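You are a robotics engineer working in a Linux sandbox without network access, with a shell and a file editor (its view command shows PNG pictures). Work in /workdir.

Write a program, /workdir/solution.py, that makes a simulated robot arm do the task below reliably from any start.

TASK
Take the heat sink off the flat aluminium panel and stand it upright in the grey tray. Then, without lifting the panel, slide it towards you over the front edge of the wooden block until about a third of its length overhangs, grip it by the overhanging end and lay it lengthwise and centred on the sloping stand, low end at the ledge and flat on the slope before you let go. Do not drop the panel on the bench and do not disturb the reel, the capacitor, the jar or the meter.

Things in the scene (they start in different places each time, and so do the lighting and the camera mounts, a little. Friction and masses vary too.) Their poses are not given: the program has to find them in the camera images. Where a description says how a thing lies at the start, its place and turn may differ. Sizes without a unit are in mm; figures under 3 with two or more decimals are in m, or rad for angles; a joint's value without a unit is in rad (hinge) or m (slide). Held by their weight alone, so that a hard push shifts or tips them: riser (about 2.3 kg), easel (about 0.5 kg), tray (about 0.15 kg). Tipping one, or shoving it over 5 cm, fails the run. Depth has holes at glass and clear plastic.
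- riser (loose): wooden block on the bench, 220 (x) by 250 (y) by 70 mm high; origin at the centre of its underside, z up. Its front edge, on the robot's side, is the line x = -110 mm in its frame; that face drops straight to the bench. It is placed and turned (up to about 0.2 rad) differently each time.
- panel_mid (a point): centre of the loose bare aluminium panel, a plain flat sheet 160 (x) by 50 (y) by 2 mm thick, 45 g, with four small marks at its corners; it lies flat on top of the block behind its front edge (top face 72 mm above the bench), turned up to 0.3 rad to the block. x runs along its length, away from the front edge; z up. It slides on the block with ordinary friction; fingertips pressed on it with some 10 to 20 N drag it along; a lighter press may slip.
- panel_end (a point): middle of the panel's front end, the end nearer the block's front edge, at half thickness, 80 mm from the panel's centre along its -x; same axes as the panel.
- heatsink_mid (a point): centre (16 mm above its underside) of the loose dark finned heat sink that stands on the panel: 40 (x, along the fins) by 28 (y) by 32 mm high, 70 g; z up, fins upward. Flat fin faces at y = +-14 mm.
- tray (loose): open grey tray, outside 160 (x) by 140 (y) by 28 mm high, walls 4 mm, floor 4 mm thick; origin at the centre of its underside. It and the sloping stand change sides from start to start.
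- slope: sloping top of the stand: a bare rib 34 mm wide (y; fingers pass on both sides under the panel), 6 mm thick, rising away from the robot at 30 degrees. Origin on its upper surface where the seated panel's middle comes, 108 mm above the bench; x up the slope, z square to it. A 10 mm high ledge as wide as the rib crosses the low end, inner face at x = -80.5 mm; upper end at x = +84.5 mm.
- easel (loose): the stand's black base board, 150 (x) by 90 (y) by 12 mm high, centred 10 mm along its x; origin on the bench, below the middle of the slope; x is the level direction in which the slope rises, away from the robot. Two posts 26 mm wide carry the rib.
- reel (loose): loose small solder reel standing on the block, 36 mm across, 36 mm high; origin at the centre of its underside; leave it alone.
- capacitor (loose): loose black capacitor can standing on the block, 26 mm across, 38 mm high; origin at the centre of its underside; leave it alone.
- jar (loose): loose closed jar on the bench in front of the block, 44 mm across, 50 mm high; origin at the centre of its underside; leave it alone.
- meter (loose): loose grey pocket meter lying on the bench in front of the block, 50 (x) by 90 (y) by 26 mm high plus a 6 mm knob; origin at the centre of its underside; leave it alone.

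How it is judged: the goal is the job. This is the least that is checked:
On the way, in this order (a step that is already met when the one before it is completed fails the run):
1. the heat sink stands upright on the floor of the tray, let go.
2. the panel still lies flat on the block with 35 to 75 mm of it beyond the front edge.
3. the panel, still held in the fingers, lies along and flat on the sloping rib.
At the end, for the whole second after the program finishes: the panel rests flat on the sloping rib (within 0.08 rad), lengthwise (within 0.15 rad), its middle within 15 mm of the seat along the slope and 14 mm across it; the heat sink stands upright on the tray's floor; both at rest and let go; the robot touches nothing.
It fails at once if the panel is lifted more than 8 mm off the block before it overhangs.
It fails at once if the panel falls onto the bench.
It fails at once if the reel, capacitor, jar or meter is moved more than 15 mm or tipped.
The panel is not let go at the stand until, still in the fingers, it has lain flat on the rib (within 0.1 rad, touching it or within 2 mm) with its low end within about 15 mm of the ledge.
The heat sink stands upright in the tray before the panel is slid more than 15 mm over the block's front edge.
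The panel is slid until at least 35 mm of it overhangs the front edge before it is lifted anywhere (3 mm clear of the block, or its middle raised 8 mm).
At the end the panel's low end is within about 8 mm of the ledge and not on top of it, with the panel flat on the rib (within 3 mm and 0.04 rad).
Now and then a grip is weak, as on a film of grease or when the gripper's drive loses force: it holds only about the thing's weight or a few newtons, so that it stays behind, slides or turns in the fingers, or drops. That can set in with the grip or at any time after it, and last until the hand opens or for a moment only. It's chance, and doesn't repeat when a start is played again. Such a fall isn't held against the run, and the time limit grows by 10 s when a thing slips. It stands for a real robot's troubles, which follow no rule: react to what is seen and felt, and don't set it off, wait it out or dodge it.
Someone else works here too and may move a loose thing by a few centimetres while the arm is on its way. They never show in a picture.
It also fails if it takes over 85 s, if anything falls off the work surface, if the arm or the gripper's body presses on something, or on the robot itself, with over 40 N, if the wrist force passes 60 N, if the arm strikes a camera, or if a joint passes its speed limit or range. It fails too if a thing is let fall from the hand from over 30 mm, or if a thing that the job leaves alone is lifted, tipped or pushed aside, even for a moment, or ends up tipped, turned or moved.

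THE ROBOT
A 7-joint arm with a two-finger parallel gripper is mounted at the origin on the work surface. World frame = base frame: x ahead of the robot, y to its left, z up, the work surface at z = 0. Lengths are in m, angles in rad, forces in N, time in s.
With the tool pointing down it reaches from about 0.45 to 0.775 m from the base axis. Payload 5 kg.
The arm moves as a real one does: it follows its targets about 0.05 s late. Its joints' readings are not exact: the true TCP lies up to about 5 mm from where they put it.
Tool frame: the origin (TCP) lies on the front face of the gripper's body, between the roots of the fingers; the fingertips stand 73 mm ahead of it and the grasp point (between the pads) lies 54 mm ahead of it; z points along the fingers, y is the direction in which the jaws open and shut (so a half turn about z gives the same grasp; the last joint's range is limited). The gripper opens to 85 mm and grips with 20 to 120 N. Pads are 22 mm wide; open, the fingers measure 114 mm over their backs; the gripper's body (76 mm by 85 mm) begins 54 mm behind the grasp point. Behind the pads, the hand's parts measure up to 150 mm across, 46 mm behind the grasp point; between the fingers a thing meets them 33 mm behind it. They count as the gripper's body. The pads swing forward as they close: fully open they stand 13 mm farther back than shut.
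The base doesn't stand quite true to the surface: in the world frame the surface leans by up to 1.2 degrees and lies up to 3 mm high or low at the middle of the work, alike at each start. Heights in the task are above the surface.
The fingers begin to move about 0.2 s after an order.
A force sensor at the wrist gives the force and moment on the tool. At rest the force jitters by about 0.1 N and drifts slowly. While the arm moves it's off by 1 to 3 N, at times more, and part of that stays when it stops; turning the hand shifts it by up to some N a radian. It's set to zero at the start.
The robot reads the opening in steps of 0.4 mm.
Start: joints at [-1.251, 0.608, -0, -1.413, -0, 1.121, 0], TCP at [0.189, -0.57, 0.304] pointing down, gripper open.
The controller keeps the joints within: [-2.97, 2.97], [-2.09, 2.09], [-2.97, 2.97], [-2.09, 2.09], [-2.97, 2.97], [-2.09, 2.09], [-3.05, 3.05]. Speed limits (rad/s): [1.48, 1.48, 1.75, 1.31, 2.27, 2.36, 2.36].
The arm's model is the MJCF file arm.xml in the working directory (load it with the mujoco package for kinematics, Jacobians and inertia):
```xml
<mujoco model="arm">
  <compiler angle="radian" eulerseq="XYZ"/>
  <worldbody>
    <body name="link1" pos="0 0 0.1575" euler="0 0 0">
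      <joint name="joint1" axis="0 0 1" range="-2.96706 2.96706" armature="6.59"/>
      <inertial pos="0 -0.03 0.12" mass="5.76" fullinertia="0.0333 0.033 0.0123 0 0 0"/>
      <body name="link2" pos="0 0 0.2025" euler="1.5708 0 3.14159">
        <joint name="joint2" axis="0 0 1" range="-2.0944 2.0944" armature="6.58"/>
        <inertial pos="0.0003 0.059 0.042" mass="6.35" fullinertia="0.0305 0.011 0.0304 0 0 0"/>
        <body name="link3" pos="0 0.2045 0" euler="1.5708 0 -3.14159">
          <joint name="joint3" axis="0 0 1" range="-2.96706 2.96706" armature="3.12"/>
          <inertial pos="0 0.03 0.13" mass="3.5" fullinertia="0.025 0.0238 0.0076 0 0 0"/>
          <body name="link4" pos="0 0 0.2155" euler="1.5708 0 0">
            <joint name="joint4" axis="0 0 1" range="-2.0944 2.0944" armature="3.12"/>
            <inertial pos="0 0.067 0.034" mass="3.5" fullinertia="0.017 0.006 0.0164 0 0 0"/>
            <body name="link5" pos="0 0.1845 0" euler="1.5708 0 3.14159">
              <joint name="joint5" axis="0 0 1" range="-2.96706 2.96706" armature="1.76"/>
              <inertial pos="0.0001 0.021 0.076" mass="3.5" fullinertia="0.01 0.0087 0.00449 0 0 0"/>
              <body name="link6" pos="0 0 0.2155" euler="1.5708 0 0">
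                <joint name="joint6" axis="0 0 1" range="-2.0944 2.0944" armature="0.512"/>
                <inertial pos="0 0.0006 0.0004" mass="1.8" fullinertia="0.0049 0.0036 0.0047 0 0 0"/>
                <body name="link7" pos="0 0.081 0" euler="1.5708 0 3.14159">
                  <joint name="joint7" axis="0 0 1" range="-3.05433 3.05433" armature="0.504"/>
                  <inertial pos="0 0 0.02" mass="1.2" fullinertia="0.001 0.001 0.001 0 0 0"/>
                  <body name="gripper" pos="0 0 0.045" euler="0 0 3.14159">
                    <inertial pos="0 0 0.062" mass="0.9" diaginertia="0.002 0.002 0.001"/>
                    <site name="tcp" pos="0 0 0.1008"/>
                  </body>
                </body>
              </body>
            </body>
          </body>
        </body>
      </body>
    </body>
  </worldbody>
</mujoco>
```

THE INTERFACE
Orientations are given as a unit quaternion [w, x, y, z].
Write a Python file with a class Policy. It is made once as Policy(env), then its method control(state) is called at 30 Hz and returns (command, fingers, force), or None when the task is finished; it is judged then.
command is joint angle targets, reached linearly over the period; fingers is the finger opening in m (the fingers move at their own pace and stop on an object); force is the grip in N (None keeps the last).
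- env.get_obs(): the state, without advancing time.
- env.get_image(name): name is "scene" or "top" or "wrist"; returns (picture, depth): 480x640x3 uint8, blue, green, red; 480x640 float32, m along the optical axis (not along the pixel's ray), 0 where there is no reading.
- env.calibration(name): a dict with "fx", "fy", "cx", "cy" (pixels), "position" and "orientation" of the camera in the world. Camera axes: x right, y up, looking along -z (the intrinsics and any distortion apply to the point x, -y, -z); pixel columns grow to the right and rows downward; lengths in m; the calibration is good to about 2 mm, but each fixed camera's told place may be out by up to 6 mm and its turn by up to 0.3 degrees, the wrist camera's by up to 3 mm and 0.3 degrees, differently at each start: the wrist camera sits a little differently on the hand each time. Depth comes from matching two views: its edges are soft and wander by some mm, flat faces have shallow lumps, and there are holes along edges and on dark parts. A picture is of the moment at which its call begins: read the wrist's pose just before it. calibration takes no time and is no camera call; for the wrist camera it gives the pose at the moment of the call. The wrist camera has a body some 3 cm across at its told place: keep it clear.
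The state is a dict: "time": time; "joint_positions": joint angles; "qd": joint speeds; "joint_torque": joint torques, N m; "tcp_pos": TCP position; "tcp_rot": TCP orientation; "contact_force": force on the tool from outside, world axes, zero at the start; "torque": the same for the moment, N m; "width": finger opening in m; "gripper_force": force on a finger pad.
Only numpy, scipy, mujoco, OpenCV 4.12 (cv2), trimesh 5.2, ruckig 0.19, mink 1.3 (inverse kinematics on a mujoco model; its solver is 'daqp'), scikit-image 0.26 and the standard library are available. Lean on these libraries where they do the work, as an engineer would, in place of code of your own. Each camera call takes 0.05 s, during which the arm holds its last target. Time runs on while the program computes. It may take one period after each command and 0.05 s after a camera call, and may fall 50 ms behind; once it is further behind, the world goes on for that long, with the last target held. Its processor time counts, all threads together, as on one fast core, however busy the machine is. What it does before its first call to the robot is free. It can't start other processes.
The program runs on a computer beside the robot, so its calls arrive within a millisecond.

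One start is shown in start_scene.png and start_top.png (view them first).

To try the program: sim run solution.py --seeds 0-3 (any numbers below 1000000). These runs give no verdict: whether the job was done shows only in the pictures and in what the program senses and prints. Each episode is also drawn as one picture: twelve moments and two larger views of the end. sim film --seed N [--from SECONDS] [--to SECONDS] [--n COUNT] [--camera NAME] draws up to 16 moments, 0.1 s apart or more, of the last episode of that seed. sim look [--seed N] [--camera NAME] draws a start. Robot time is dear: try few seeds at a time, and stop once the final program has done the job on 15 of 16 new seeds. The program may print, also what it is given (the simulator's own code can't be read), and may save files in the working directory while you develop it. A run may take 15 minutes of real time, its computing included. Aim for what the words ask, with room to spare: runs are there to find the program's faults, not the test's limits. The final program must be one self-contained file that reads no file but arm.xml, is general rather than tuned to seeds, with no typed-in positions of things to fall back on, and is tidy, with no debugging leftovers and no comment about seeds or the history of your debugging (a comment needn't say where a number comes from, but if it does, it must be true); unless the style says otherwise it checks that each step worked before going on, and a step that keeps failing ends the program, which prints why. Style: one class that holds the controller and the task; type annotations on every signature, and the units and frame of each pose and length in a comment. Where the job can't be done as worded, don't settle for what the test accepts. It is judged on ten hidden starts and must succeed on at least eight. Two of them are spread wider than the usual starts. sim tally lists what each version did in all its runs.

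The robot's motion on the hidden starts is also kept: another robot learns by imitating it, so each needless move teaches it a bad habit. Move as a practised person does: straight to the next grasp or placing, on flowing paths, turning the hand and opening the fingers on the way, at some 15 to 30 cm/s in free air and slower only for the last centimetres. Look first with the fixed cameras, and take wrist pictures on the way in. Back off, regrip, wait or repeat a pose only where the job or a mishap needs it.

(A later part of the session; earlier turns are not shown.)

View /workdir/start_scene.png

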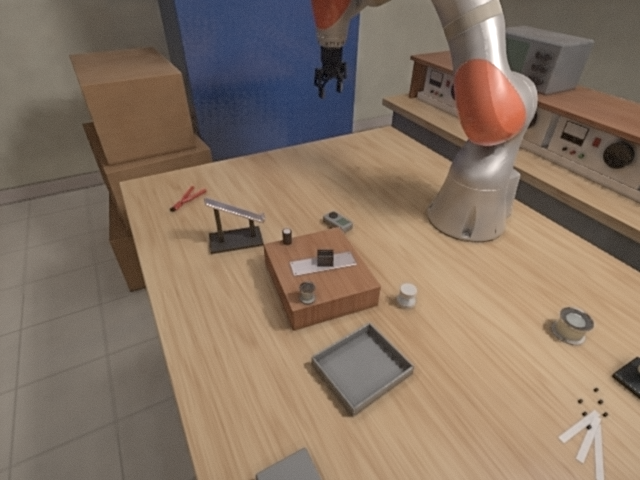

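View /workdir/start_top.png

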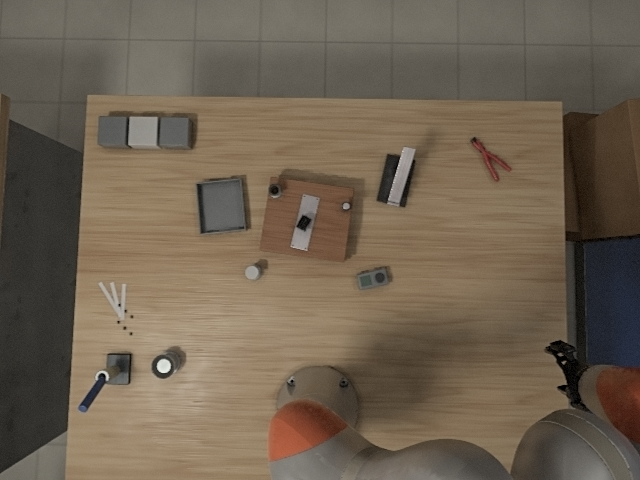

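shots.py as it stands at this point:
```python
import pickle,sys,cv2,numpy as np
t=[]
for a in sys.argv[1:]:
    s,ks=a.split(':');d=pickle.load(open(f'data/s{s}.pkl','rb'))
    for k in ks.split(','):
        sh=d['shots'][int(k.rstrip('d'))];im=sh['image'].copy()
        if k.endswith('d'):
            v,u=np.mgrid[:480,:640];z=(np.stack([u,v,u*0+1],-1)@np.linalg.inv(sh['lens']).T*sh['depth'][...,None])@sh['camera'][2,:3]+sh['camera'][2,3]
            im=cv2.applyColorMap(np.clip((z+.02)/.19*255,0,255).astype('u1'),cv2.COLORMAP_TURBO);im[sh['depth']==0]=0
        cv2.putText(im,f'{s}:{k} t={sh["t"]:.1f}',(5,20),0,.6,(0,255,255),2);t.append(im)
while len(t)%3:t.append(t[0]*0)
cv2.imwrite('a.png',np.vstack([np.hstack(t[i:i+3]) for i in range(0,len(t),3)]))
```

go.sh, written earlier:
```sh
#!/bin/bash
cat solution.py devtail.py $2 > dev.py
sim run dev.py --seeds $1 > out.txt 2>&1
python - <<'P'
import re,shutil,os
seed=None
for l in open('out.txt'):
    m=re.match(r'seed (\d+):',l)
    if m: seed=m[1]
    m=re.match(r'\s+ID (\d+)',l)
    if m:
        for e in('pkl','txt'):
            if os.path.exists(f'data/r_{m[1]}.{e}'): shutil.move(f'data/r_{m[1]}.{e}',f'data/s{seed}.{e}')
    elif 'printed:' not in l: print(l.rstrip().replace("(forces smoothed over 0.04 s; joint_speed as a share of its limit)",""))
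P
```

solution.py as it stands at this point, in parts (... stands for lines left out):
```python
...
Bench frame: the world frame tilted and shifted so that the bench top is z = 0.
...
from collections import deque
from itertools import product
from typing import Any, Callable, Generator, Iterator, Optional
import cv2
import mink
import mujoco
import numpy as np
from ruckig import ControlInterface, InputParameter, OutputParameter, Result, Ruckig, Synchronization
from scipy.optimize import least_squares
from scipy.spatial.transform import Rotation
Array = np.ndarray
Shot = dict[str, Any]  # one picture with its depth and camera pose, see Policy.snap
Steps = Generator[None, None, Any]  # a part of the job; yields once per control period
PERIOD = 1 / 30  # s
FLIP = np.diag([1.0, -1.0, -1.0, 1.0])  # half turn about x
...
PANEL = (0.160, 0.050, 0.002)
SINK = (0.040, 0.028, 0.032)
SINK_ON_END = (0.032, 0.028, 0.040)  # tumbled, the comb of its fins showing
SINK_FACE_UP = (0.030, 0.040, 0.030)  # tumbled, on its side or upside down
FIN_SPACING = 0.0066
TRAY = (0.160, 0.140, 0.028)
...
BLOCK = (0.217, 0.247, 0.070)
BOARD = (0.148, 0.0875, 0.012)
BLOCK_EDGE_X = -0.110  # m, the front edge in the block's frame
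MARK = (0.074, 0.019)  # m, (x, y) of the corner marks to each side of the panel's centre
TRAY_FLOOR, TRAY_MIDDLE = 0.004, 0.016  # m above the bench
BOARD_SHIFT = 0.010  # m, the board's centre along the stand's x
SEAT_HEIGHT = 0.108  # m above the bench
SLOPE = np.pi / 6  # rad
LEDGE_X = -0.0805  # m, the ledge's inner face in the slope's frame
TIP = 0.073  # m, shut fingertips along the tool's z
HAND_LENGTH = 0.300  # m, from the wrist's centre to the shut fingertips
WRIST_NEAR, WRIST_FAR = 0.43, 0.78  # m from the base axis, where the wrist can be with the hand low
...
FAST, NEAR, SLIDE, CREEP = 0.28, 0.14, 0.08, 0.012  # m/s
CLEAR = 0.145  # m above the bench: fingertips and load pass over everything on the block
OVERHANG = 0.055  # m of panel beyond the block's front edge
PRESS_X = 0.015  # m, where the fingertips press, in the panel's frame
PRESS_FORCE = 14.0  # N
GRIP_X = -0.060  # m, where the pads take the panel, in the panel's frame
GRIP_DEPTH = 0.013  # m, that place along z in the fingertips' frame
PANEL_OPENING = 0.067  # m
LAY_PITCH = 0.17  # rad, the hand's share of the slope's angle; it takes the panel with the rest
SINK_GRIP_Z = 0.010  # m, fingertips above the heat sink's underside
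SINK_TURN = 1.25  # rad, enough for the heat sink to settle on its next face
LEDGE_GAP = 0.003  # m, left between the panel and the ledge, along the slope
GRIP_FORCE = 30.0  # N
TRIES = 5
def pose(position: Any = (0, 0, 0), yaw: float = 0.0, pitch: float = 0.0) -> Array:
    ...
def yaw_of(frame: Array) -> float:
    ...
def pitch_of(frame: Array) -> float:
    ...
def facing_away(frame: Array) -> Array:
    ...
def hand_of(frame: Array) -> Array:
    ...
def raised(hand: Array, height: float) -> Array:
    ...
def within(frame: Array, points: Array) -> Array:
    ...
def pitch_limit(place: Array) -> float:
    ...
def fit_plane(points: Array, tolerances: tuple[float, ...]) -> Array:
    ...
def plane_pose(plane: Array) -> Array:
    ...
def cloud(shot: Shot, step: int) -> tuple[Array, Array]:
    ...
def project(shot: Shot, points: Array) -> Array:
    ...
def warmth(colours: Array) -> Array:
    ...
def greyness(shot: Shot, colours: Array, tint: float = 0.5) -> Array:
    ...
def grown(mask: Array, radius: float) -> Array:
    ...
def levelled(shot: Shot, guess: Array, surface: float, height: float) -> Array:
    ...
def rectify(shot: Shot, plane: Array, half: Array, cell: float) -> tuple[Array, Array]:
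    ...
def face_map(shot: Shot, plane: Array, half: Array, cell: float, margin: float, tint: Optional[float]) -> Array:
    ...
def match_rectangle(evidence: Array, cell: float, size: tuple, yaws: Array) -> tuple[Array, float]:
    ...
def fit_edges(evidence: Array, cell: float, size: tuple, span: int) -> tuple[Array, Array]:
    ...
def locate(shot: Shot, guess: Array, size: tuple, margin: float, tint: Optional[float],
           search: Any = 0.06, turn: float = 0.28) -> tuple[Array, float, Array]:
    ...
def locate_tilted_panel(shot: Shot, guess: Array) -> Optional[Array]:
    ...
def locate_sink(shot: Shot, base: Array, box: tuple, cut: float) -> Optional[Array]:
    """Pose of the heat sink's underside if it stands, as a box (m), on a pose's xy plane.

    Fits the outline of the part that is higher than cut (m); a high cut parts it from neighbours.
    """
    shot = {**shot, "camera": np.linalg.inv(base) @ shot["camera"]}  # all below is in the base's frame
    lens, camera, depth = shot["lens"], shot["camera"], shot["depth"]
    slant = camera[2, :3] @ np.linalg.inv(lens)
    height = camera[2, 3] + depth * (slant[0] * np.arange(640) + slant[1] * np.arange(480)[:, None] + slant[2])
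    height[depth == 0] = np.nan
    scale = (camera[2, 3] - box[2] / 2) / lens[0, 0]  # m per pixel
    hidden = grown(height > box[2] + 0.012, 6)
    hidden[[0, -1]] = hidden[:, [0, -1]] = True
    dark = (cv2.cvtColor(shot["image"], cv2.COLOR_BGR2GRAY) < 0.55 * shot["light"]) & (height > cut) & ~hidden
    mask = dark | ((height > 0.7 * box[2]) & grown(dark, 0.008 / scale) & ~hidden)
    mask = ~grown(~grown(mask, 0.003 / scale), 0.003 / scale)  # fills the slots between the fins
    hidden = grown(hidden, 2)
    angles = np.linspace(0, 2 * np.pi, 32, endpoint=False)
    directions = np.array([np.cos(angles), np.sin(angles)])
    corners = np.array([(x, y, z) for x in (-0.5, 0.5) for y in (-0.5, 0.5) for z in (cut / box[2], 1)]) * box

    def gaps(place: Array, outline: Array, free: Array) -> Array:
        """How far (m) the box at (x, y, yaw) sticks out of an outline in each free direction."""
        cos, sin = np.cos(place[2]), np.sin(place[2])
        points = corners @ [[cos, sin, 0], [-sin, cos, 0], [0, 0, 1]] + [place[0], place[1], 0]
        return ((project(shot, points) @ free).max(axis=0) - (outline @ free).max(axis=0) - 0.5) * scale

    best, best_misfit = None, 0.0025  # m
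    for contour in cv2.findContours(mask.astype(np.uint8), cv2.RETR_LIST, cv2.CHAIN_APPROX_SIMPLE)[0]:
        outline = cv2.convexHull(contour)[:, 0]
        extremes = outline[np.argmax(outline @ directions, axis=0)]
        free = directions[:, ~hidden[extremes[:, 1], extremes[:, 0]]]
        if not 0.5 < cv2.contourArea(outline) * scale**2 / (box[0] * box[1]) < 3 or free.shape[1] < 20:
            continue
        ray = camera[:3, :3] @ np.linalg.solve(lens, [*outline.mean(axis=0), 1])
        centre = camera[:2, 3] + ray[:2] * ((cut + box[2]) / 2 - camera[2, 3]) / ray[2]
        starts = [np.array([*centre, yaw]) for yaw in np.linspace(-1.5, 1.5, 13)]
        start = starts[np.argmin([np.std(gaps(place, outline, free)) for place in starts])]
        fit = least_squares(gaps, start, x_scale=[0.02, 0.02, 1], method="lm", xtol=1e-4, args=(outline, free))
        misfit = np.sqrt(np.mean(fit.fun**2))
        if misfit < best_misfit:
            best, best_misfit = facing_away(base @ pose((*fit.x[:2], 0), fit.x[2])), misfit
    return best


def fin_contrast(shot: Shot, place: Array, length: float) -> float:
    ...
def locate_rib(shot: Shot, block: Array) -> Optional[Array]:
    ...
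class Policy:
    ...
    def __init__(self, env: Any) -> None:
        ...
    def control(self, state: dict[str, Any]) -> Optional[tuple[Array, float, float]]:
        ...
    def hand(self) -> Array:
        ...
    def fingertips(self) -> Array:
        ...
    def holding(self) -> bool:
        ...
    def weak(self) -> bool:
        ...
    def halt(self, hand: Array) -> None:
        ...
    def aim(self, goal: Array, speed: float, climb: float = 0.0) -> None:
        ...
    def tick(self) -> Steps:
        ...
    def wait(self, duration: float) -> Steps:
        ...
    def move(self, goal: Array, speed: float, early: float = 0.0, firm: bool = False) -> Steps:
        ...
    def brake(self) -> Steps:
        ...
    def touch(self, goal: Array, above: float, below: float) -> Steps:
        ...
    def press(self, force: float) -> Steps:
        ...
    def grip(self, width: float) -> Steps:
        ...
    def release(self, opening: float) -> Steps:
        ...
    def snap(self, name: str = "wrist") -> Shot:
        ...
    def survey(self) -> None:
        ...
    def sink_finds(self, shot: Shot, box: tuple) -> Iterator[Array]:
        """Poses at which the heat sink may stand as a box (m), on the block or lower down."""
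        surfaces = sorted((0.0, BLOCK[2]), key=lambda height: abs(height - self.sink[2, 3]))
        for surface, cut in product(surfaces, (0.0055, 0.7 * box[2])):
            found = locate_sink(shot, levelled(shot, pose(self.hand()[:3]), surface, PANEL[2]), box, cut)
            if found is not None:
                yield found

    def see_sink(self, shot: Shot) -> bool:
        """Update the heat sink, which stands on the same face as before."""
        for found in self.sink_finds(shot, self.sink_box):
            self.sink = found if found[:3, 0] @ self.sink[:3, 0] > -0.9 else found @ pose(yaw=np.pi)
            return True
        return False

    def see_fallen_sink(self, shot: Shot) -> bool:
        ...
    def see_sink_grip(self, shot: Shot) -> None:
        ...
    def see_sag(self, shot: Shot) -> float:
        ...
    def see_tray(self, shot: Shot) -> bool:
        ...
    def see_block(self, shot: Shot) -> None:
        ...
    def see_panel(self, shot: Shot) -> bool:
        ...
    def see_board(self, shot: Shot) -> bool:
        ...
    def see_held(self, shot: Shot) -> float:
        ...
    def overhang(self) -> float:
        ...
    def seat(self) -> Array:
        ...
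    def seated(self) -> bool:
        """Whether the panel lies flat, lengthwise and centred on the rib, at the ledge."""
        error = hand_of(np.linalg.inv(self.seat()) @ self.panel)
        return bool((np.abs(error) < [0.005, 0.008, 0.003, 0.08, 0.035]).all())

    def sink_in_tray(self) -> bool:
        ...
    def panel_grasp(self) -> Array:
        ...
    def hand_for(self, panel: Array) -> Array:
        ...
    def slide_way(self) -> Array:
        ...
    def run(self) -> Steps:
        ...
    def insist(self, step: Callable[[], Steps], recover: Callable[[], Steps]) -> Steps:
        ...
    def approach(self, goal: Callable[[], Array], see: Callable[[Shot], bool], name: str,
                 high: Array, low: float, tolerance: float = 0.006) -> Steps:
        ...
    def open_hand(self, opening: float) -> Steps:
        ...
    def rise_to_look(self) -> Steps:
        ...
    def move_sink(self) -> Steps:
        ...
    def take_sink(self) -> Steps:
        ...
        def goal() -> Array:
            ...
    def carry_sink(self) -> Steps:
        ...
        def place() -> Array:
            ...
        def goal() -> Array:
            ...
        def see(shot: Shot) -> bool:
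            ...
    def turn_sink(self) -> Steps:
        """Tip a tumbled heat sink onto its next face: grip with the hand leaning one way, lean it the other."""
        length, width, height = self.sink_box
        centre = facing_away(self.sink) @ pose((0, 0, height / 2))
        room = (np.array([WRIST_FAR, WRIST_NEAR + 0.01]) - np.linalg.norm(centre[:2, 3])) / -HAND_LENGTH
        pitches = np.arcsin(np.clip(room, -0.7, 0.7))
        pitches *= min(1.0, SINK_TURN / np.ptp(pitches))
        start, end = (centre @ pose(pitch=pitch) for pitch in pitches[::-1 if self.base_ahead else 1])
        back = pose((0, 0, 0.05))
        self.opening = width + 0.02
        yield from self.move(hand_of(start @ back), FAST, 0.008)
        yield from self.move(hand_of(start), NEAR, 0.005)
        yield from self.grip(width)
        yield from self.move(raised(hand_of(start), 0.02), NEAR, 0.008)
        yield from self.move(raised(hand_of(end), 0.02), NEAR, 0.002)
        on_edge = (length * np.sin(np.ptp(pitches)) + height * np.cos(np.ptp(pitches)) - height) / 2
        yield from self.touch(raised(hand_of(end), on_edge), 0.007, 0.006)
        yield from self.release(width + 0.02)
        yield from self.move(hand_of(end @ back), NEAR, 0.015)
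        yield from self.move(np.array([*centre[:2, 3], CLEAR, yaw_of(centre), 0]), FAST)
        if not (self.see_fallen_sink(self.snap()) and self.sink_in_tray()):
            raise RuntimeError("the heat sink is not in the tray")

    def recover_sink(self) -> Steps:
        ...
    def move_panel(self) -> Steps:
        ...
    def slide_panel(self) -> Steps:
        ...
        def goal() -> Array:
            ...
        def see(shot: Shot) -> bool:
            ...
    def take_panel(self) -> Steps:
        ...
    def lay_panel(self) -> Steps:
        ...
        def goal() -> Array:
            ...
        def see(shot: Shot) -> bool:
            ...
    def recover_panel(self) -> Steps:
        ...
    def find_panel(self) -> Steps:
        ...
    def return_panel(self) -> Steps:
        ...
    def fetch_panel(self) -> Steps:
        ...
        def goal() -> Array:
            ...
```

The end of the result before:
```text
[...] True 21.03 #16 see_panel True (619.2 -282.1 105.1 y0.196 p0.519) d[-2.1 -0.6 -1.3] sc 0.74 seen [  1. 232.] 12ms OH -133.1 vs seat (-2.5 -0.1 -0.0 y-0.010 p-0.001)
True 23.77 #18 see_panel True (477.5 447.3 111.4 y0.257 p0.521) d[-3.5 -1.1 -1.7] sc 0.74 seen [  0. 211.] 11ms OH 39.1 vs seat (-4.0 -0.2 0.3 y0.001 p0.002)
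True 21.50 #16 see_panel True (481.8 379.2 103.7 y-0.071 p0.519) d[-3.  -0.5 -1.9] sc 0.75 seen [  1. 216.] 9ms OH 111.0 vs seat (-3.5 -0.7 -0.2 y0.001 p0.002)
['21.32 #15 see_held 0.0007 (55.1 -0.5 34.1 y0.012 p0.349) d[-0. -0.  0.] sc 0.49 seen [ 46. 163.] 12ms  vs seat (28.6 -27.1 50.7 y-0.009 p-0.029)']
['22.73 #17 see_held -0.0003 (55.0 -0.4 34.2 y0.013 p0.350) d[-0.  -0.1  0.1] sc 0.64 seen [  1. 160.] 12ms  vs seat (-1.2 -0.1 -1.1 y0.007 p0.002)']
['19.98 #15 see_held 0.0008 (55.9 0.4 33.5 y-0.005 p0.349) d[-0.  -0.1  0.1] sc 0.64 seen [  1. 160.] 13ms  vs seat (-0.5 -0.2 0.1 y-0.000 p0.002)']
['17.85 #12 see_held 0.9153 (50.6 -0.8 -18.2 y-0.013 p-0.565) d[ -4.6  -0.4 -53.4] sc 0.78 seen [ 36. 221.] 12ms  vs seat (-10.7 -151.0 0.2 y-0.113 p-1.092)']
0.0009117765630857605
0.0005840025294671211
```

```bash
cd /workdir; python - <<'E'
s=open('solution.py').read()
def rep(a,b,n=1):
    global s
    assert s.count(a)>=1,a
    s=s.replace(a,b)
rep("self.sink[:3, 0] > -0.9 else","self.sink[:3, 0] > 0 else")
rep('''        error = hand_of(np.linalg.inv(self.seat()) @ self.panel)
        return bool((np.abs(error) < [0.005, 0.008,''','''        error = hand_of(np.linalg.inv(self.seat()) @ self.panel) + [LEDGE_GAP / 2, 0, 0, 0, 0]
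        return bool((np.abs(error) < [0.0055, 0.008,''')
open('solution.py','w').write(s)
E
python - <<'E'
exec(open('off.py').read())
p,sh=load(904,5);_fc=cv2.findContours;T=[]
_ls=least_squares
def least_squares(*a,**k):
    r=_ls(*a,**k);print(r.x,round(float(np.sqrt(np.mean(r.fun**2))*1000),2));return r
b=levelled(sh,pose(sh['tips'][:3,3]),0,.002)
for cut in(.028,.031):
    M=[]
    def fc(m,*a): M.append(m);return _fc(m,*a)
    cv2.findContours=fc;print(locate_sink(sh,b,SINK_ON_END,cut));im=sh['image'].copy();cv2.drawContours(im,_fc(M[0],1,1)[0],-1,(0,0,255));T.append(im[180:380,280:480])
v,u=np.mgrid[:480,:640];z=(np.stack([u,v,u*0+1],-1)@np.linalg.inv(sh['lens']).T*sh['depth'][...,None])@sh['camera'][2,:3]+sh['camera'][2,3]-b[2,3]
T.append(cv2.applyColorMap(np.clip(z/.05*255,0,255).astype('u1'),cv2.COLORMAP_TURBO)[180:380,280:480])
cv2.imwrite('b.png',cv2.resize(np.hstack(T),None,fx=3,fy=3,interpolation=0))
E
```

View /workdir/b.png

```text
[-0.0447 -0.0377  0.6212] 3.88
None
[-0.0443 -0.0374  0.6142] 3.65
None
```

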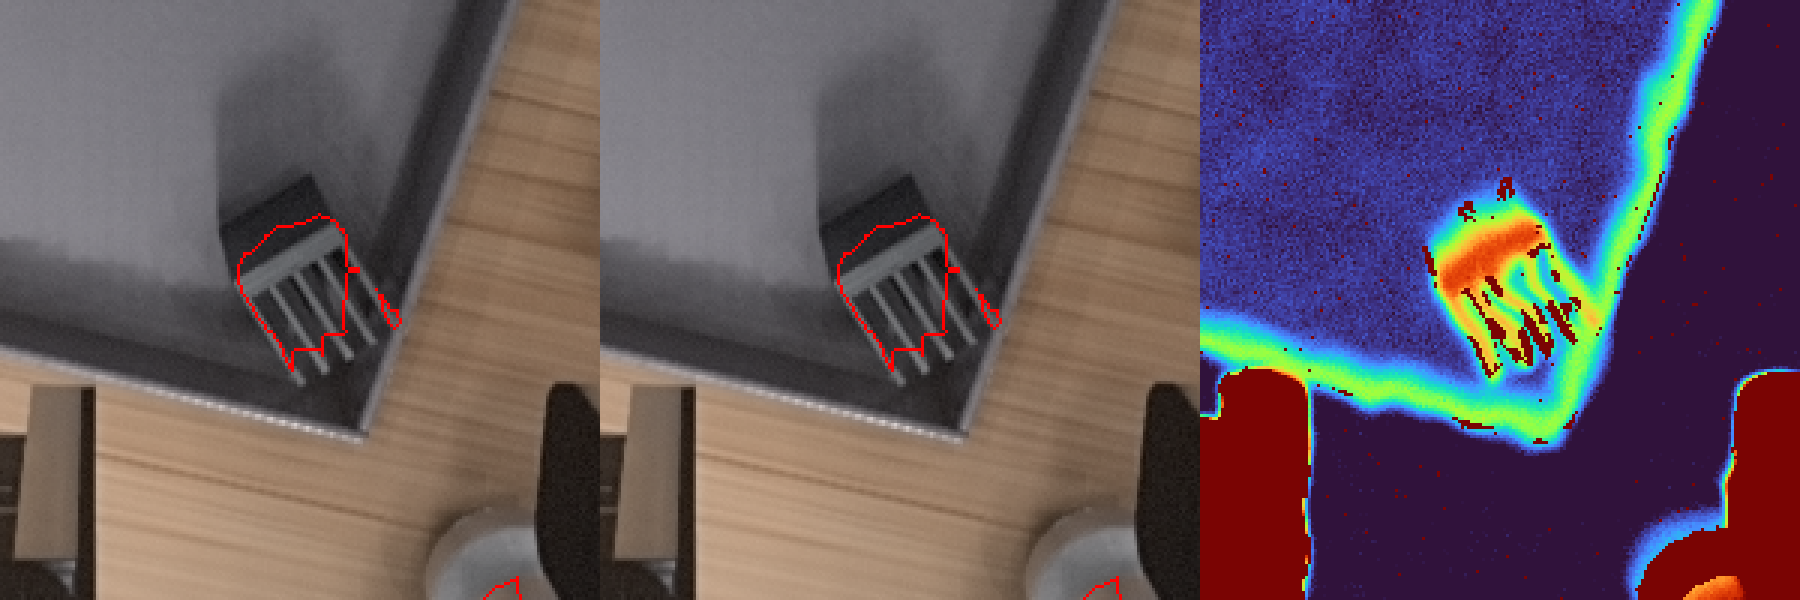

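```bash
cd /workdir; python - <<'E'
s=open('solution.py').read()
def rep(a,b,n=1):
    global s
    assert s.count(a)>=1,a
    s=s.replace(a,b)
i=s.index("    dark = (cv2.cvtColor(shot");j=s.index("    mask = ~grown")
s=s[:i]+'''    dark = cv2.cvtColor(shot["image"], cv2.COLOR_BGR2GRAY) < 0.55 * shot["light"]
    mask = (height > cut) & (dark | (height > 0.7 * box[2])) & ~hidden
'''+s[j:]
rep("(0.0055, 0.7 * box[2])","(0.0055, 0.65 * box[2], 0.83 * box[2])")
open('solution.py','w').write(s)
E
cat > o11.py <<'E'
exec(open('off.py').read())
for s,k in((903,4),(904,5),(901,4),(2,4),(7,2),(8,2),(9,2),(10,2),(11,2),(7,6),(8,6),(11,6)):
    p,sh=load(s,k);p.see_fallen_sink(sh)
    try:p.see_sink_grip(sh);print(s,p.txt[0],_f(p.sink_grasp),p.sink_width)
    except RuntimeError as e:print(s,p.txt,e)
for s in range(12):
  for k in(2,3):p,sh=load(s,k);assert p.see_sink(sh) and np.linalg.norm(p.sink[:3,3]-sh['mem']['sink'][:3,3])<.015
E
python o11.py; (cat inj.py; echo "PLAN={'408613':(.028,1.2,.15,.031),'385230':(.028,1.7,.15,.031),'394207':(.05,0.1,9,.0499),'421358':(.05,1.1,9,.0499),'381098':(.05,1.3,.3,.054)}") > i1.py; ./go.sh 3-7 i1.py | grep -v drawn
```

```text
903  7.57 #4 see_fallen_sink True (739.0 209.4 1.3 y0.215 p-0.005) d[ 31.9 183.6 -70.6] 46ms ((0.032, 0.028, 0.04), False)  (0.0 0.0 10.0 y-0.000 p0.000) 0.028
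904  7.76 #5 see_fallen_sink True (459.1 273.8 -2.9 y0.820 p-0.003) d[-164.3  209.7  -70.6] 66ms ((0.032, 0.028, 0.04), True)  (0.0 0.0 30.0 y-0.000 p0.000) 0.028
901  7.10 #4 see_fallen_sink True (657.8 36.0 74.3 y0.485 p-0.006) d[-46.   81.4  -0.1] 143ms ((0.04, 0.028, 0.032), False)  (0.0 0.0 10.0 y-1.571 p-0.000) 0.04
2  6.38 #4 see_fallen_sink True (636.8 29.0 71.9 y-0.003 p-0.005) d[-1.4 -1.1 -0. ] 169ms ((0.04, 0.028, 0.032), False)  (0.0 0.0 10.0 y-0.000 p0.000) 0.028
7  3.30 #2 see_fallen_sink True (595.9 139.7 67.6 y0.035 p-0.007) d[ 2.5  7.9 -4.4] 152ms ((0.04, 0.028, 0.032), False)  (0.0 0.0 10.0 y-0.000 p0.000) 0.028
8  3.53 #2 see_fallen_sink True (671.3 174.6 66.4 y0.247 p-0.006) d[ 1.2  9.9 -5.6] 159ms ((0.04, 0.028, 0.032), False)  (0.0 0.0 10.0 y-0.000 p0.000) 0.028
9  3.11 #2 see_fallen_sink True (645.1 26.0 74.9 y-0.156 p-0.003) d[-6.6 -0.3  2.9] 147ms ((0.04, 0.028, 0.032), False)  (0.0 0.0 10.0 y-0.000 p0.000) 0.028
10  2.75 #2 see_fallen_sink True (592.4 -34.4 69.3 y-0.502 p-0.004) d[ 0.1  7.5 -2.7] 153ms ((0.04, 0.028, 0.032), False)  (0.0 0.0 10.0 y-0.000 p0.000) 0.028
11  3.17 #2 see_fallen_sink True (599.7 93.7 68.6 y0.245 p-0.002) d[ 7.   4.5 -3.4] 187ms ((0.04, 0.028, 0.032), False)  (0.0 0.0 10.0 y-0.000 p0.000) 0.028
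7  9.50 #6 see_fallen_sink True (476.8 422.6 -2.5 y-0.000 p-0.008) d[-0.1  0.4 -2.1] 140ms ((0.04, 0.028, 0.032), False)  (0.0 0.0 10.0 y-0.000 p0.000) 0.028
8 10.40 #6 see_fallen_sink True (513.4 -215.6 -3.5 y0.235 p-0.004) d[ 0.7  0.7 -1.7] 119ms ((0.04, 0.028, 0.032), False)  (0.0 0.0 10.0 y-0.000 p0.000) 0.028
11 10.07 #6 see_fallen_sink True (547.3 -380.2 -2.1 y0.169 p0.001) d[-0.9 -2.4 -2.2] 141ms ((0.04, 0.028, 0.032), False)  (0.0 0.0 10.0 y-0.000 p0.000) 0.028
seed 3: ran (12.96 s, 0.17 s of it while the program computed)
  peaks : {'wrist_N': 4.95, 'joint_speed': 0.55}; upsets: ['tray was moved 25 mm at 5.5 s']
    At 5.9 s: the load slipped out of the fingers
    At 7.8 s: the heat sink is not in sight
    At 9.3 s: the heat sink is not in sight
    At 10.1 s: there is no room for the fingers beside the heat sink
    At 11.6 s: there is no room for the fingers beside the heat sink
    Stopped at 11.7 s: move_sink failed 5 times
seed 4: ran (33.01 s, 0.11 s of it while the program computed)
  peaks : {'wrist_N': 16.76, 'joint_speed': 0.8}
    At 6.4 s: the load slipped out of the fingers
seed 5: ran (26.54 s, 0.14 s of it while the program computed)
  peaks : {'wrist_N': 16.15, 'joint_speed': 0.58}
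    At 17.1 s: the grip is weak
seed 6: ran (32.59 s, 0.12 s of it while the program computed)
  peaks : {'wrist_N': 18.24, 'joint_speed': 0.43}
    At 17.7 s: the grip is weak
seed 7: ran (24.7 s, 0.08 s of it while the program computed)
  peaks : {'wrist_N': 18.44, 'joint_speed': 0.44}
    At 16.2 s: the grip is weak
5 run
```

```bash
cd /workdir; grep see_ data/s3.txt; sed -n '/recover_sink/,/<< move_sink/p' data/s4.txt | cut -c1-170; for s in 6 7; do sed -n '/>> take_panel/,$p' data/s$s.txt | cut -c1-170 | grep -v 'brake\|<< .*None w'; done; python shots.py 3:5,7,8; sim film --seed 4 --from 8 --to 20 --n 16
```

View /workdir/a.png

```text
 3.23 #2 see_sink True (706.6 25.8 71.8 y-0.404 p-0.009) d[ 1.5  7.4 -0.2] 12ms  
 3.77 #3 see_sink True (707.4 25.8 71.9 y-0.420 p-0.009) d[ 0.7 -0.1  0. ] 8ms  
 7.06 #4 see_fallen_sink False (707.4 25.8 71.9 y-0.420 p-0.009) d[0. 0. 0.] 62ms ((0.04, 0.028, 0.032), False) 
 7.84 #5 see_fallen_sink False (707.4 25.8 71.9 y-0.420 p-0.009) d[0. 0. 0.] 63ms ((0.04, 0.028, 0.032), False) 
 8.53 #6 see_fallen_sink False (707.4 25.8 71.9 y-0.420 p-0.009) d[0. 0. 0.] 71ms ((0.04, 0.028, 0.032), False) 
 9.34 #7 see_fallen_sink False (707.4 25.8 71.9 y-0.420 p-0.009) d[0. 0. 0.] 95ms ((0.04, 0.028, 0.032), False) 
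10.07 #8 see_fallen_sink True (673.2 168.5 1.4 y-0.362 p-0.008) d[-34.2 142.8 -70.5] 47ms ((0.04, 0.028, 0.032), False) 
10.07 #8 see_tray True (614.7 334.7 17.0 y0.022 p-0.006) d[-17.3  28.6   1. ] sc 0.82 seen [137. 156.] 19ms  
10.76 #9 see_fallen_sink False (673.2 168.5 1.4 y-0.362 p-0.008) d[0. 0. 0.] 97ms ((0.04, 0.028, 0.032), False) 
11.57 #10 see_fallen_sink True (671.9 166.3 1.3 y-0.444 p-0.009) d[-1.3 -2.3 -0.1] 50ms ((0.04, 0.028, 0.032), False) 
11.57 #10 see_tray True (614.4 336.6 17.0 y0.023 p-0.006) d[-0.3  2.  -0. ] sc 0.89 seen [136.  15.] 13ms  
 6.62 >> recover_sink
 6.62 >> open_hand
 7.22 << open_hand None w 48.1 gf 0.0 F [ 1.2 -0.4  0.1] z 141.9 
 7.22 #5 see_fallen_sink True (464.9 274.8 -2.7 y0.993 p-0.002) d[-158.7  211.   -70.4] 32ms ((0.032, 0.028, 0.04), True) 
 7.22 #5 see_tray True (501.0 318.3 11.1 y-0.004 p-0.005) d[ 0.9 -1.3 -0.2] sc 0.91 seen [138. 147.] 15ms  
 7.22 #5 see_sink_grip None   4ms  
 7.22 << recover_sink None w 48.1 gf 0.0 F [ 1.2 -0.4  0.1] z 141.9 
 7.22 >> move_sink
 7.22 >> take_sink
 8.07 #6 see_sink True (466.6 274.4 -2.8 y1.003 p-0.003) d[ 1.8 -0.4 -0.1] 11ms  
 9.12 #7 see_sink True (465.4 273.5 -2.7 y1.003 p-0.003) d[-1.3 -0.9  0.2] 15ms  
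 9.91 << grip None w 27.7 gf 29.3 F [ 0.7 -0.5  5.7] z 27.4 
10.64 << take_sink None w 27.7 gf 29.0 F [ 1.2 -0.2  0.7] z 138.6 
10.64 >> carry_sink
11.28 #8 see_sag 0.0   4ms  
11.28 #8 see_tray True (502.8 318.0 11.0 y-0.004 p-0.006) d[ 1.7 -0.3 -0.1] sc 0.86 seen [124. 146.] 19ms  
12.12 #9 see_sag 0.0   4ms  
12.12 #9 see_tray True (502.5 317.6 11.2 y-0.004 p-0.006) d[-0.3 -0.4  0.2] sc 0.70 seen [135. 157.] 16ms  
13.21 << touch True w 27.7 gf 29.7 F [1.3 0.4 4.1] z 27.4 goal 29.2
14.07 #10 see_sink True (504.5 317.9 -2.8 y0.482 p-0.005) d[ 2.   0.3 -2. ] 8ms  
14.07 << carry_sink None w 48.1 gf 0.0 F [2.4 1.4 0.2] z 102.4 
14.07 >> turn_sink
16.09 << grip None w 27.7 gf 31.6 F [ 0.8 -0.2  2.1] z 17.3 
18.69 << touch True w 27.7 gf 32.1 F [3.  0.7 8.3] z 24.3 goal 19.2
20.59 #11 see_fallen_sink True (513.1 321.8 -3.0 y0.498 p-0.005) d[ 8.6  3.8 -0.2] 60ms ((0.04, 0.028, 0.032), True) 
20.59 << turn_sink None w 48.1 gf 0.0 F [-3.6 -4.   0.6] z 145.6 
20.59 << move_sink None w 48.1 gf 0.0 F [-3.6 -4.   0.6] z 145.6 
14.89 >> take_panel
15.62 #10 see_panel True (492.8 93.9 71.7 y-0.313 p-0.007) d[-0.4  0.2  0.2] sc 0.77 seen [ 30. 259.] 11ms OH 54.4 
15.62 #10 see_block None (579.6 80.2 69.5 y-0.042 p-0.007) d[0. 0. 0.] sc 0.24 seen [35. 17.] 16ms  
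16.98 #11 see_held 0.0056 (55.7 -0.6 35.3 y0.010 p0.348) d[ 0.3 -0.5 -0.8] sc 0.60 seen [ 33. 169.] 7ms  vs seat (-10.4 -322.1 3.7 y-0.181 p-0.451)
16.98 >> lay_panel
18.23 >> recover_panel
18.23 #12 see_held 1.7226 (14.0 -0.6 -45.4 y-0.006 p-1.369) d[-41.7   0.  -80.7] sc 0.02 seen [ 0. 21.] 8ms  vs seat (-54.6 -124.9 -4.9 y-0.089 p-1.873)
18.23 >> return_panel
19.27 #13 see_held 1.7174 (14.3 -0.6 -45.3 y-0.006 p-1.364) d[0.3 0.  0.1] sc 0.03 seen [2. 3.] 12ms  vs seat (-14.3 -123.6 95.2 y-0.090 p-2.204)
24.66 << touch False w 50.0 gf 0.1 F [-0.9  0.1  0.2] z 57.1 goal 57.5
25.56 #14 see_panel True (489.9 92.8 71.7 y-0.142 p-0.006) d[-2.9 -1.1 -0. ] sc 0.72 seen [ 32. 245.] 16ms OH 59.7 
25.56 >> move_panel
25.56 >> take_panel
26.01 #15 see_panel True (489.9 92.8 71.7 y-0.140 p-0.008) d[-0.  0.  0.] sc 0.71 seen [ 37. 237.] 11ms OH 59.8 
26.01 #15 see_block None (579.6 80.2 69.5 y-0.042 p-0.007) d[0. 0. 0.] sc 0.19 seen [36.  8.] 15ms  
27.36 #16 see_held 0.0022 (56.2 -0.5 35.5 y0.011 p0.351) d[ 0.7 -0.4 -0.6] sc 0.61 seen [ 37. 170.] 11ms  vs seat (-12.3 -323.7 4.8 y-0.030 p-0.457)
27.36 >> lay_panel
28.31 #17 see_held 0.002 (56.1 -0.5 35.5 y0.012 p0.352) d[-0.  0.  0.] sc 0.62 seen [ 38. 162.] 7ms  vs seat (18.7 -159.1 44.4 y-0.014 p-0.188)
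28.89 #18 see_held 0.0015 (56.1 -0.6 35.5 y0.014 p0.352) d[-0.  -0.1  0. ] sc 0.61 seen [ 44. 158.] 11ms  vs seat (25.3 -25.9 51.9 y-0.003 p-0.034)
28.89 #18 see_board True (540.5 416.0 11.4 y-0.092 p-0.008) d[-3.   3.7 -0.6] sc 0.17 seen [ 17. 141.] 15ms  
29.34 #19 see_held 0.002 (56.1 -0.4 35.5 y0.011 p0.352) d[-0.   0.1 -0. ] sc 0.60 seen [ 37. 135.] 11ms  vs seat (18.5 -6.6 31.8 y-0.007 p0.004)
29.34 #19 see_board True (540.9 416.2 11.2 y-0.090 p-0.008) d[ 0.3  0.2 -0.2] sc 0.28 seen [ 32. 146.] 16ms  
30.23 << touch True w 48.5 gf 32.1 F [-5.2 -0.8 10.8] z 65.5 goal 66.1
30.23 #20 see_held 0.0014 (56.0 -0.5 35.7 y0.012 p0.352) d[-0.1 -0.1  0.2] sc 0.65 seen [ 12. 149.] 11ms  vs seat (-0.3 -0.2 -0.3 y0.001 p0.001)
31.24 #21 see_board True (540.6 416.1 11.3 y-0.092 p-0.009) d[-0.3 -0.   0. ] sc 0.24 seen [ 15. 146.] 15ms  
31.24 #21 see_panel True (530.5 417.0 108.8 y-0.087 p0.517) d[-2.2  0.6 -1.1] sc 0.74 seen [  1. 219.] 12ms OH 22.6 vs seat (-2.6 0.2 -0.3 y0.008 p0.002)
14.32 >> take_panel
15.05 #10 see_panel True (480.8 114.9 68.2 y0.200 p-0.006) d[-0.9  0.3  0.1] sc 0.78 seen [ 42. 259.] 11ms OH 55.2 
15.05 #10 see_block None (571.0 131.5 65.6 y-0.101 p-0.007) d[-0.5  0.1 -0.2] sc 0.21 seen [66.  0.] 15ms  
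16.67 >> recover_panel
16.67 >> find_panel
16.67 >> open_hand
17.27 #11 see_panel True (480.5 115.8 67.9 y0.205 p-0.006) d[-0.4  0.8 -0.2] sc 0.63 seen [ 45. 210.] 11ms OH 54.8 
17.27 >> move_panel
17.27 >> take_panel
17.68 #12 see_panel True (480.6 115.8 68.0 y0.204 p-0.006) d[0.1 0.1 0. ] sc 0.69 seen [ 43. 226.] 12ms OH 54.6 
17.68 #12 see_block None (567.0 92.2 65.3 y-0.099 p-0.007) d[ -4.  -39.3  -0.3] sc 0.15 seen [61.  0.] 16ms  
19.00 #13 see_held 0.0065 (55.8 0.2 33.7 y-0.007 p0.347) d[-0.2  0.3 -0.8] sc 0.62 seen [ 37. 161.] 13ms  vs seat (-51.9 422.6 23.5 y-0.008 p-0.460)
19.00 >> lay_panel
20.42 #14 see_held 0.0043 (55.8 0.2 33.7 y-0.006 p0.349) d[-0.  -0.1  0. ] sc 0.61 seen [ 31. 157.] 11ms  vs seat (6.5 130.1 53.4 y-0.004 p-0.140)
21.00 #15 see_held 0.0042 (55.8 0.1 33.7 y-0.005 p0.349) d[-0. -0.  0.] sc 0.62 seen [ 44. 159.] 12ms  vs seat (23.7 0.0 53.1 y-0.003 p-0.026)
21.00 #15 see_board True (629.6 -279.3 7.4 y0.211 p-0.004) d[ 1.1  5.6 -4.6] sc 0.24 seen [ 17. 146.] 15ms  
21.48 #16 see_held 0.0053 (55.8 0.4 33.7 y-0.007 p0.348) d[ 0.   0.2 -0.1] sc 0.62 seen [ 41. 159.] 12ms  vs seat (17.0 -7.1 31.8 y-0.005 p0.001)
21.48 #16 see_board True (629.6 -279.4 7.4 y0.210 p-0.004) d[-0.  -0.1  0. ] sc 0.27 seen [ 14. 146.] 16ms  
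22.33 << touch True w 48.5 gf 31.7 F [-4.2  0.4  8.4] z 63.7 goal 63.7
22.33 #17 see_held 0.0035 (55.7 0.4 33.9 y-0.005 p0.350) d[-0.1  0.   0.2] sc 0.65 seen [  1. 159.] 12ms  vs seat (-0.0 -0.0 0.2 y0.001 p0.002)
23.35 #18 see_board True (629.8 -279.6 7.4 y0.210 p-0.004) d[ 0.2 -0.1 -0. ] sc 0.24 seen [ 15. 146.] 16ms  
23.35 #18 see_panel True (618.8 -282.2 104.9 y0.203 p0.520) d[-2.4 -0.7 -1.6] sc 0.76 seen [  1. 235.] 7ms OH -132.2 vs seat (-3.2 -0.1 0.1 y-0.003 p0.000)
picture: /workdir/pics/part_0_4.png
```

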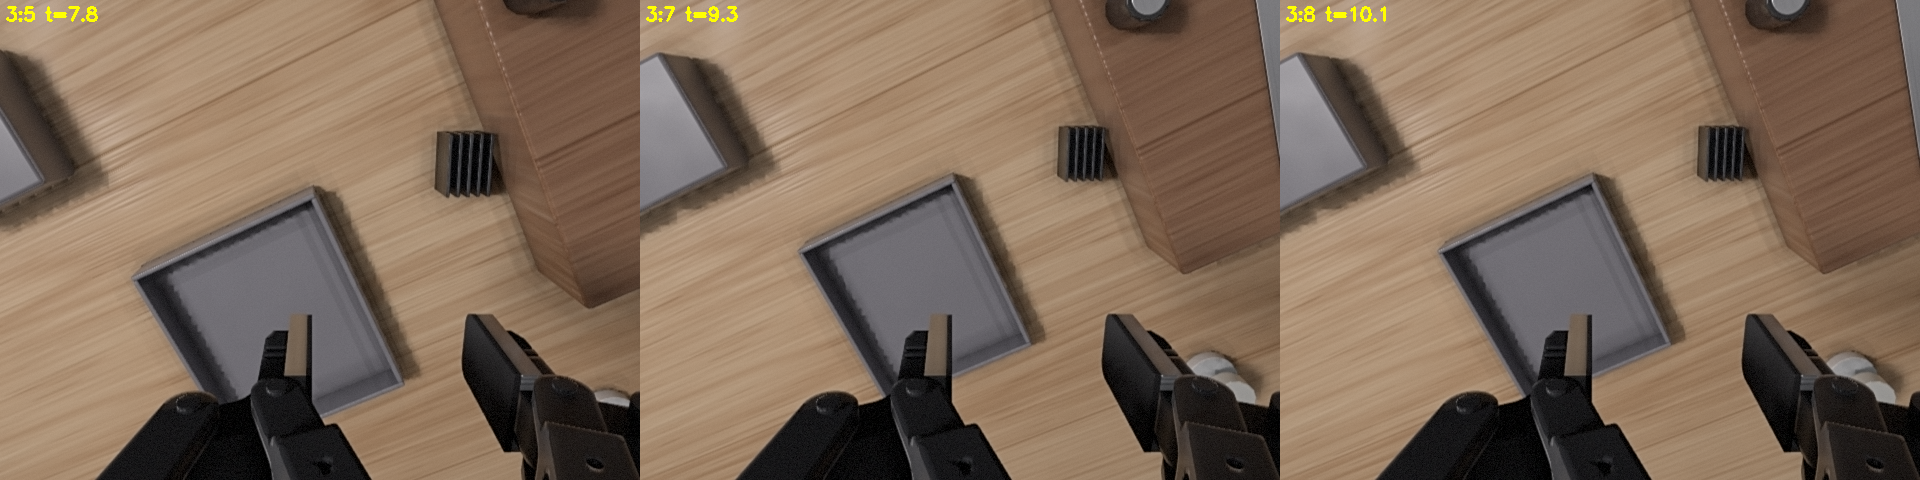

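```bash
cd /workdir; sed -i 's/on_edge), 0.007, 0.006)/on_edge), 0.009, 0.006)/' solution.py
cat >> inj.py <<'E'
    def weak(s): return False if s.name in GREASE else super().weak()
    def survey(s):
        super().survey()
        for k,d in SHIFT.get(s.name,{}).items(): setattr(s,k,pose(d[:2]+(0,))@getattr(s,k)@pose(yaw=d[2]))
GREASE=();SHIFT={}
E
(cat inj.py; echo "PLAN={'381098':(.05,1.3,.3,.054),'416175':(.05,1.0,9,.0499),'394530':(.05,2.3,9,.0499),'420934':(.05,1.6,.12,.0501)};GREASE=('416175','394530','420934');SHIFT={'391088':{'board':(.02,.03,.1),'sink':(.02,-.025,.3)},'421358':{'board':(-.035,-.015,-.1),'panel':(.03,.02,.1),'block':(.03,.02,.1)}}") > i1.py; ./go.sh 6-11 i1.py | grep -v drawn; for s in 7 8 9 10 11; do echo == $s; sed -n '/<< take_panel/,$p' data/s$s.txt | cut -c1-170 | grep -v 'brake\|<< .*None w'; done
```

```text
seed 6: ran (22.29 s, 0.11 s of it while the program computed)
  peaks : {'wrist_N': 19.59, 'joint_speed': 0.43}
seed 7: ran (25.19 s, 0.11 s of it while the program computed)
  peaks : {'wrist_N': 18.33, 'joint_speed': 0.44}
    At 16.7 s: the grip is weak
seed 8: ran (21.88 s, 0.1 s of it while the program computed)
  peaks : {'wrist_N': 23.79, 'joint_speed': 0.57}; upsets: ['tray was moved 16 mm at 7.0 s']
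    At 18.8 s: the stand is not in sight
    At 20.1 s: the panel is not seen between the fingers
    At 20.3 s: the panel is not seen between the fingers
    At 20.4 s: the panel is not seen between the fingers
    At 20.5 s: the panel is not seen between the fingers
    Stopped at 20.6 s: move_panel failed 5 times
seed 9: ran (23.28 s, 0.1 s of it while the program computed)
  peaks : {'wrist_N': 15.29, 'joint_speed': 0.44}; upsets: ['tray was moved 22 mm at 6.5 s']
seed 10: ran (26.72 s, 0.07 s of it while the program computed)
  peaks : {'wrist_N': 25.84, 'joint_speed': 0.42}
    At 15.7 s: the load slipped out of the fingers
    At 18.4 s: the load slipped out of the fingers
seed 11: ran (22.62 s, 0.1 s of it while the program computed)
  peaks : {'wrist_N': 21.37, 'joint_speed': 0.43}
6 run
== 7
19.49 >> lay_panel
20.91 #14 see_held 0.0076 (56.3 0.2 33.9 y-0.006 p0.346) d[-0. -0.  0.] sc 0.61 seen [ 33. 151.] 11ms  vs seat (6.6 130.0 53.4 y-0.003 p-0.141)
21.49 #15 see_held 0.0072 (56.3 0.2 33.9 y-0.003 p0.346) d[-0.  0.  0.] sc 0.62 seen [ 45. 157.] 9ms  vs seat (23.8 0.0 53.1 y-0.002 p-0.025)
21.49 #15 see_board True (629.7 -279.3 7.4 y0.211 p-0.004) d[ 1.1  5.6 -4.6] sc 0.24 seen [ 17. 146.] 11ms  
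21.98 #16 see_held 0.0079 (56.3 0.3 33.9 y0.001 p0.346) d[ 0.   0.1 -0. ] sc 0.62 seen [ 46. 158.] 8ms  vs seat (16.9 -7.2 31.8 y0.002 p0.001)
21.98 #16 see_board True (629.6 -279.5 7.4 y0.210 p-0.004) d[-0.1 -0.1  0. ] sc 0.27 seen [ 13. 146.] 15ms  
22.82 << touch True w 48.5 gf 31.7 F [-4.3  0.5  8.3] z 63.3 goal 63.3
22.82 #17 see_held 0.0068 (56.2 0.2 34.0 y-0.001 p0.347) d[-0.  -0.1  0.1] sc 0.65 seen [  0. 155.] 14ms  vs seat (-0.1 -0.0 0.1 y-0.001 p0.001)
23.84 #18 see_board True (629.7 -279.5 7.4 y0.211 p-0.004) d[ 0.1 -0.  -0. ] sc 0.23 seen [ 15. 146.] 11ms  
23.84 #18 see_panel True (619.1 -281.7 105.1 y0.200 p0.519) d[-2.1 -0.2 -1.4] sc 0.75 seen [  1. 223.] 8ms OH -132.3 vs seat (-2.6 0.3 0.0 y-0.006 p-0.001)
== 8
17.68 >> lay_panel
18.17 #12 see_held 0.0046 (55.9 0.3 34.7 y-0.007 p0.349) d[-0. -0. -0.] sc 0.62 seen [ 46. 169.] 7ms  vs seat (75.8 -146.6 -0.5 y0.011 p-0.275)
18.75 #13 see_held 0.9582 (49.6 -0.1 -21.6 y-0.009 p-0.605) d[ -6.3  -0.5 -56.3] sc 0.76 seen [ 39. 148.] 12ms  vs seat (11.2 -24.7 -7.4 y0.006 p-0.993)
18.75 #13 see_board False (499.9 372.7 12.0 y-0.054 p0.000) d[0. 0. 0.] sc 0.08 seen [ 0. 40.] 11ms  
19.03 >> recover_panel
19.03 #14 see_held 1.063 (45.9 0.3 -27.1 y0.015 p-0.709) d[-3.7  0.5 -5.5] sc 0.81 seen [ 73. 161.] 7ms  vs seat (-1.0 -12.0 -3.2 y0.031 p-1.059)
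19.03 >> return_panel
20.33 >> recover_panel
20.42 >> recover_panel
20.50 >> recover_panel
== 9
17.35 >> lay_panel
18.63 #12 see_held 0.0048 (55.1 -0.6 34.0 y0.013 p0.349) d[-0. -0.  0.] sc 0.52 seen [ 47. 157.] 11ms  vs seat (10.4 -157.7 53.8 y-0.058 p-0.152)
19.18 #13 see_held 0.0044 (55.1 -0.5 34.0 y0.009 p0.349) d[-0.   0.1 -0. ] sc 0.48 seen [ 41. 164.] 11ms  vs seat (28.7 -29.3 50.4 y-0.018 p-0.037)
19.18 #13 see_board True (488.8 451.1 14.2 y0.257 p-0.005) d[-12.7  -2.6   2.2] sc 0.18 seen [ 14. 145.] 11ms  
19.63 #14 see_held 0.2303 (58.5 -1.3 20.9 y0.003 p0.123) d[  3.3  -0.8 -13.1] sc 0.61 seen [ 41. 159.] 8ms  vs seat (19.8 -6.4 14.2 y-0.034 p-0.223)
19.63 #14 see_board True (486.8 449.7 14.1 y0.258 p-0.004) d[-2.  -1.4 -0.1] sc 0.28 seen [ 22. 145.] 15ms  
20.88 << touch True w 50.0 gf 2.1 F [-1.9  0.3  3.8] z 68.8 goal 70.8
20.88 #15 see_held 0.132 (57.3 -1.3 27.2 y0.000 p0.222) d[-1.2  0.1  6.3] sc 0.61 seen [  0. 162.] 8ms  vs seat (-1.0 -0.5 -1.0 y-0.010 p0.002)
21.93 #16 see_board True (488.3 449.6 14.0 y0.255 p-0.004) d[ 1.5 -0.1 -0. ] sc 0.26 seen [ 20. 146.] 11ms  
21.93 #16 see_panel True (477.4 447.2 111.3 y0.254 p0.522) d[-1.   0.  -0.4] sc 0.71 seen [  0. 203.] 11ms OH 39.5 vs seat (-3.2 0.1 -0.2 y-0.002 p0.002)
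== 10
21.26 >> lay_panel
22.51 #16 see_held 0.0056 (56.7 0.4 31.2 y-0.019 p0.348) d[-0.   0.1  0. ] sc 0.63 seen [ 40. 166.] 7ms  vs seat (6.6 118.3 53.7 y-0.148 p-0.146)
23.06 #17 see_held 0.005 (56.6 0.3 31.1 y-0.019 p0.349) d[-0. -0. -0.] sc 0.63 seen [ 45. 157.] 12ms  vs seat (22.6 1.4 53.5 y-0.037 p-0.032)
23.06 #17 see_board True (596.7 -333.5 9.2 y0.219 p-0.001) d[-2.1  3.6 -2.8] sc 0.21 seen [ 10. 146.] 16ms  
23.54 #18 see_held 0.005 (56.6 0.4 31.1 y-0.015 p0.349) d[-0.   0.1 -0. ] sc 0.63 seen [ 47. 161.] 12ms  vs seat (17.6 -7.0 29.7 y-0.011 p0.001)
23.54 #18 see_board True (596.8 -333.8 9.4 y0.217 p-0.001) d[ 0.1 -0.3  0.2] sc 0.26 seen [ 14. 146.] 16ms  
24.36 << touch True w 48.5 gf 32.2 F [-3.2 -0.9  9.1] z 68.5 goal 67.9
24.36 #19 see_held 0.0043 (57.0 0.4 31.5 y-0.020 p0.349) d[ 0.4 -0.   0.4] sc 0.66 seen [  0. 159.] 16ms  vs seat (0.7 -0.3 0.7 y-0.008 p0.001)
25.38 #20 see_board True (597.6 -333.6 9.3 y0.223 p-0.001) d[ 0.8  0.1 -0.1] sc 0.23 seen [ 14. 144.] 16ms  
25.38 #20 see_panel True (585.9 -336.1 107.0 y0.215 p0.521) d[-2.8  0.1 -2.3] sc 0.75 seen [  1. 239.] 12ms OH -112.9 vs seat (-3.4 0.6 0.5 y-0.009 p-0.002)
== 11
17.25 >> lay_panel
18.33 #12 see_held 0.0073 (56.9 -0.3 32.0 y0.012 p0.346) d[-0. -0. -0.] sc 0.62 seen [ 46. 174.] 12ms  vs seat (16.2 -158.9 46.1 y0.022 p-0.174)
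18.92 #13 see_held 0.0069 (56.9 -0.2 32.0 y0.007 p0.347) d[-0.   0.2  0. ] sc 0.61 seen [ 45. 159.] 8ms  vs seat (24.5 -25.9 52.2 y0.003 p-0.034)
18.92 #13 see_board True (559.3 429.1 7.8 y-0.215 p-0.004) d[-18.8 -27.3  -4.2] sc 0.16 seen [ 18. 141.] 11ms  
19.40 #14 see_held 0.0071 (56.9 -0.3 32.0 y0.012 p0.347) d[-0.  -0.1 -0. ] sc 0.61 seen [ 37. 170.] 11ms  vs seat (22.4 7.3 28.2 y0.032 p0.002)
19.40 #14 see_board False (559.3 429.1 7.8 y-0.215 p-0.004) d[0. 0. 0.] sc 0.12 seen [  1. 104.] 15ms  
20.25 << touch True w 48.5 gf 32.5 F [-5.4 -0.1 14.1] z 65.6 goal 65.5
20.25 #15 see_held 0.0069 (57.3 -0.3 32.4 y0.011 p0.347) d[ 0.4 -0.   0.4] sc 0.64 seen [  3. 161.] 11ms  vs seat (0.5 0.0 0.4 y-0.000 p0.000)
21.27 #16 see_board True (558.5 428.3 7.6 y-0.212 p-0.004) d[-0.7 -0.8 -0.2] sc 0.23 seen [ 14. 146.] 15ms  
21.27 #16 see_panel True (548.4 431.6 105.5 y-0.211 p0.519) d[-3.   0.3 -1.9] sc 0.75 seen [  4. 227.] 7ms OH 63.2 vs seat (-2.4 0.7 0.1 y0.001 p0.000)
```

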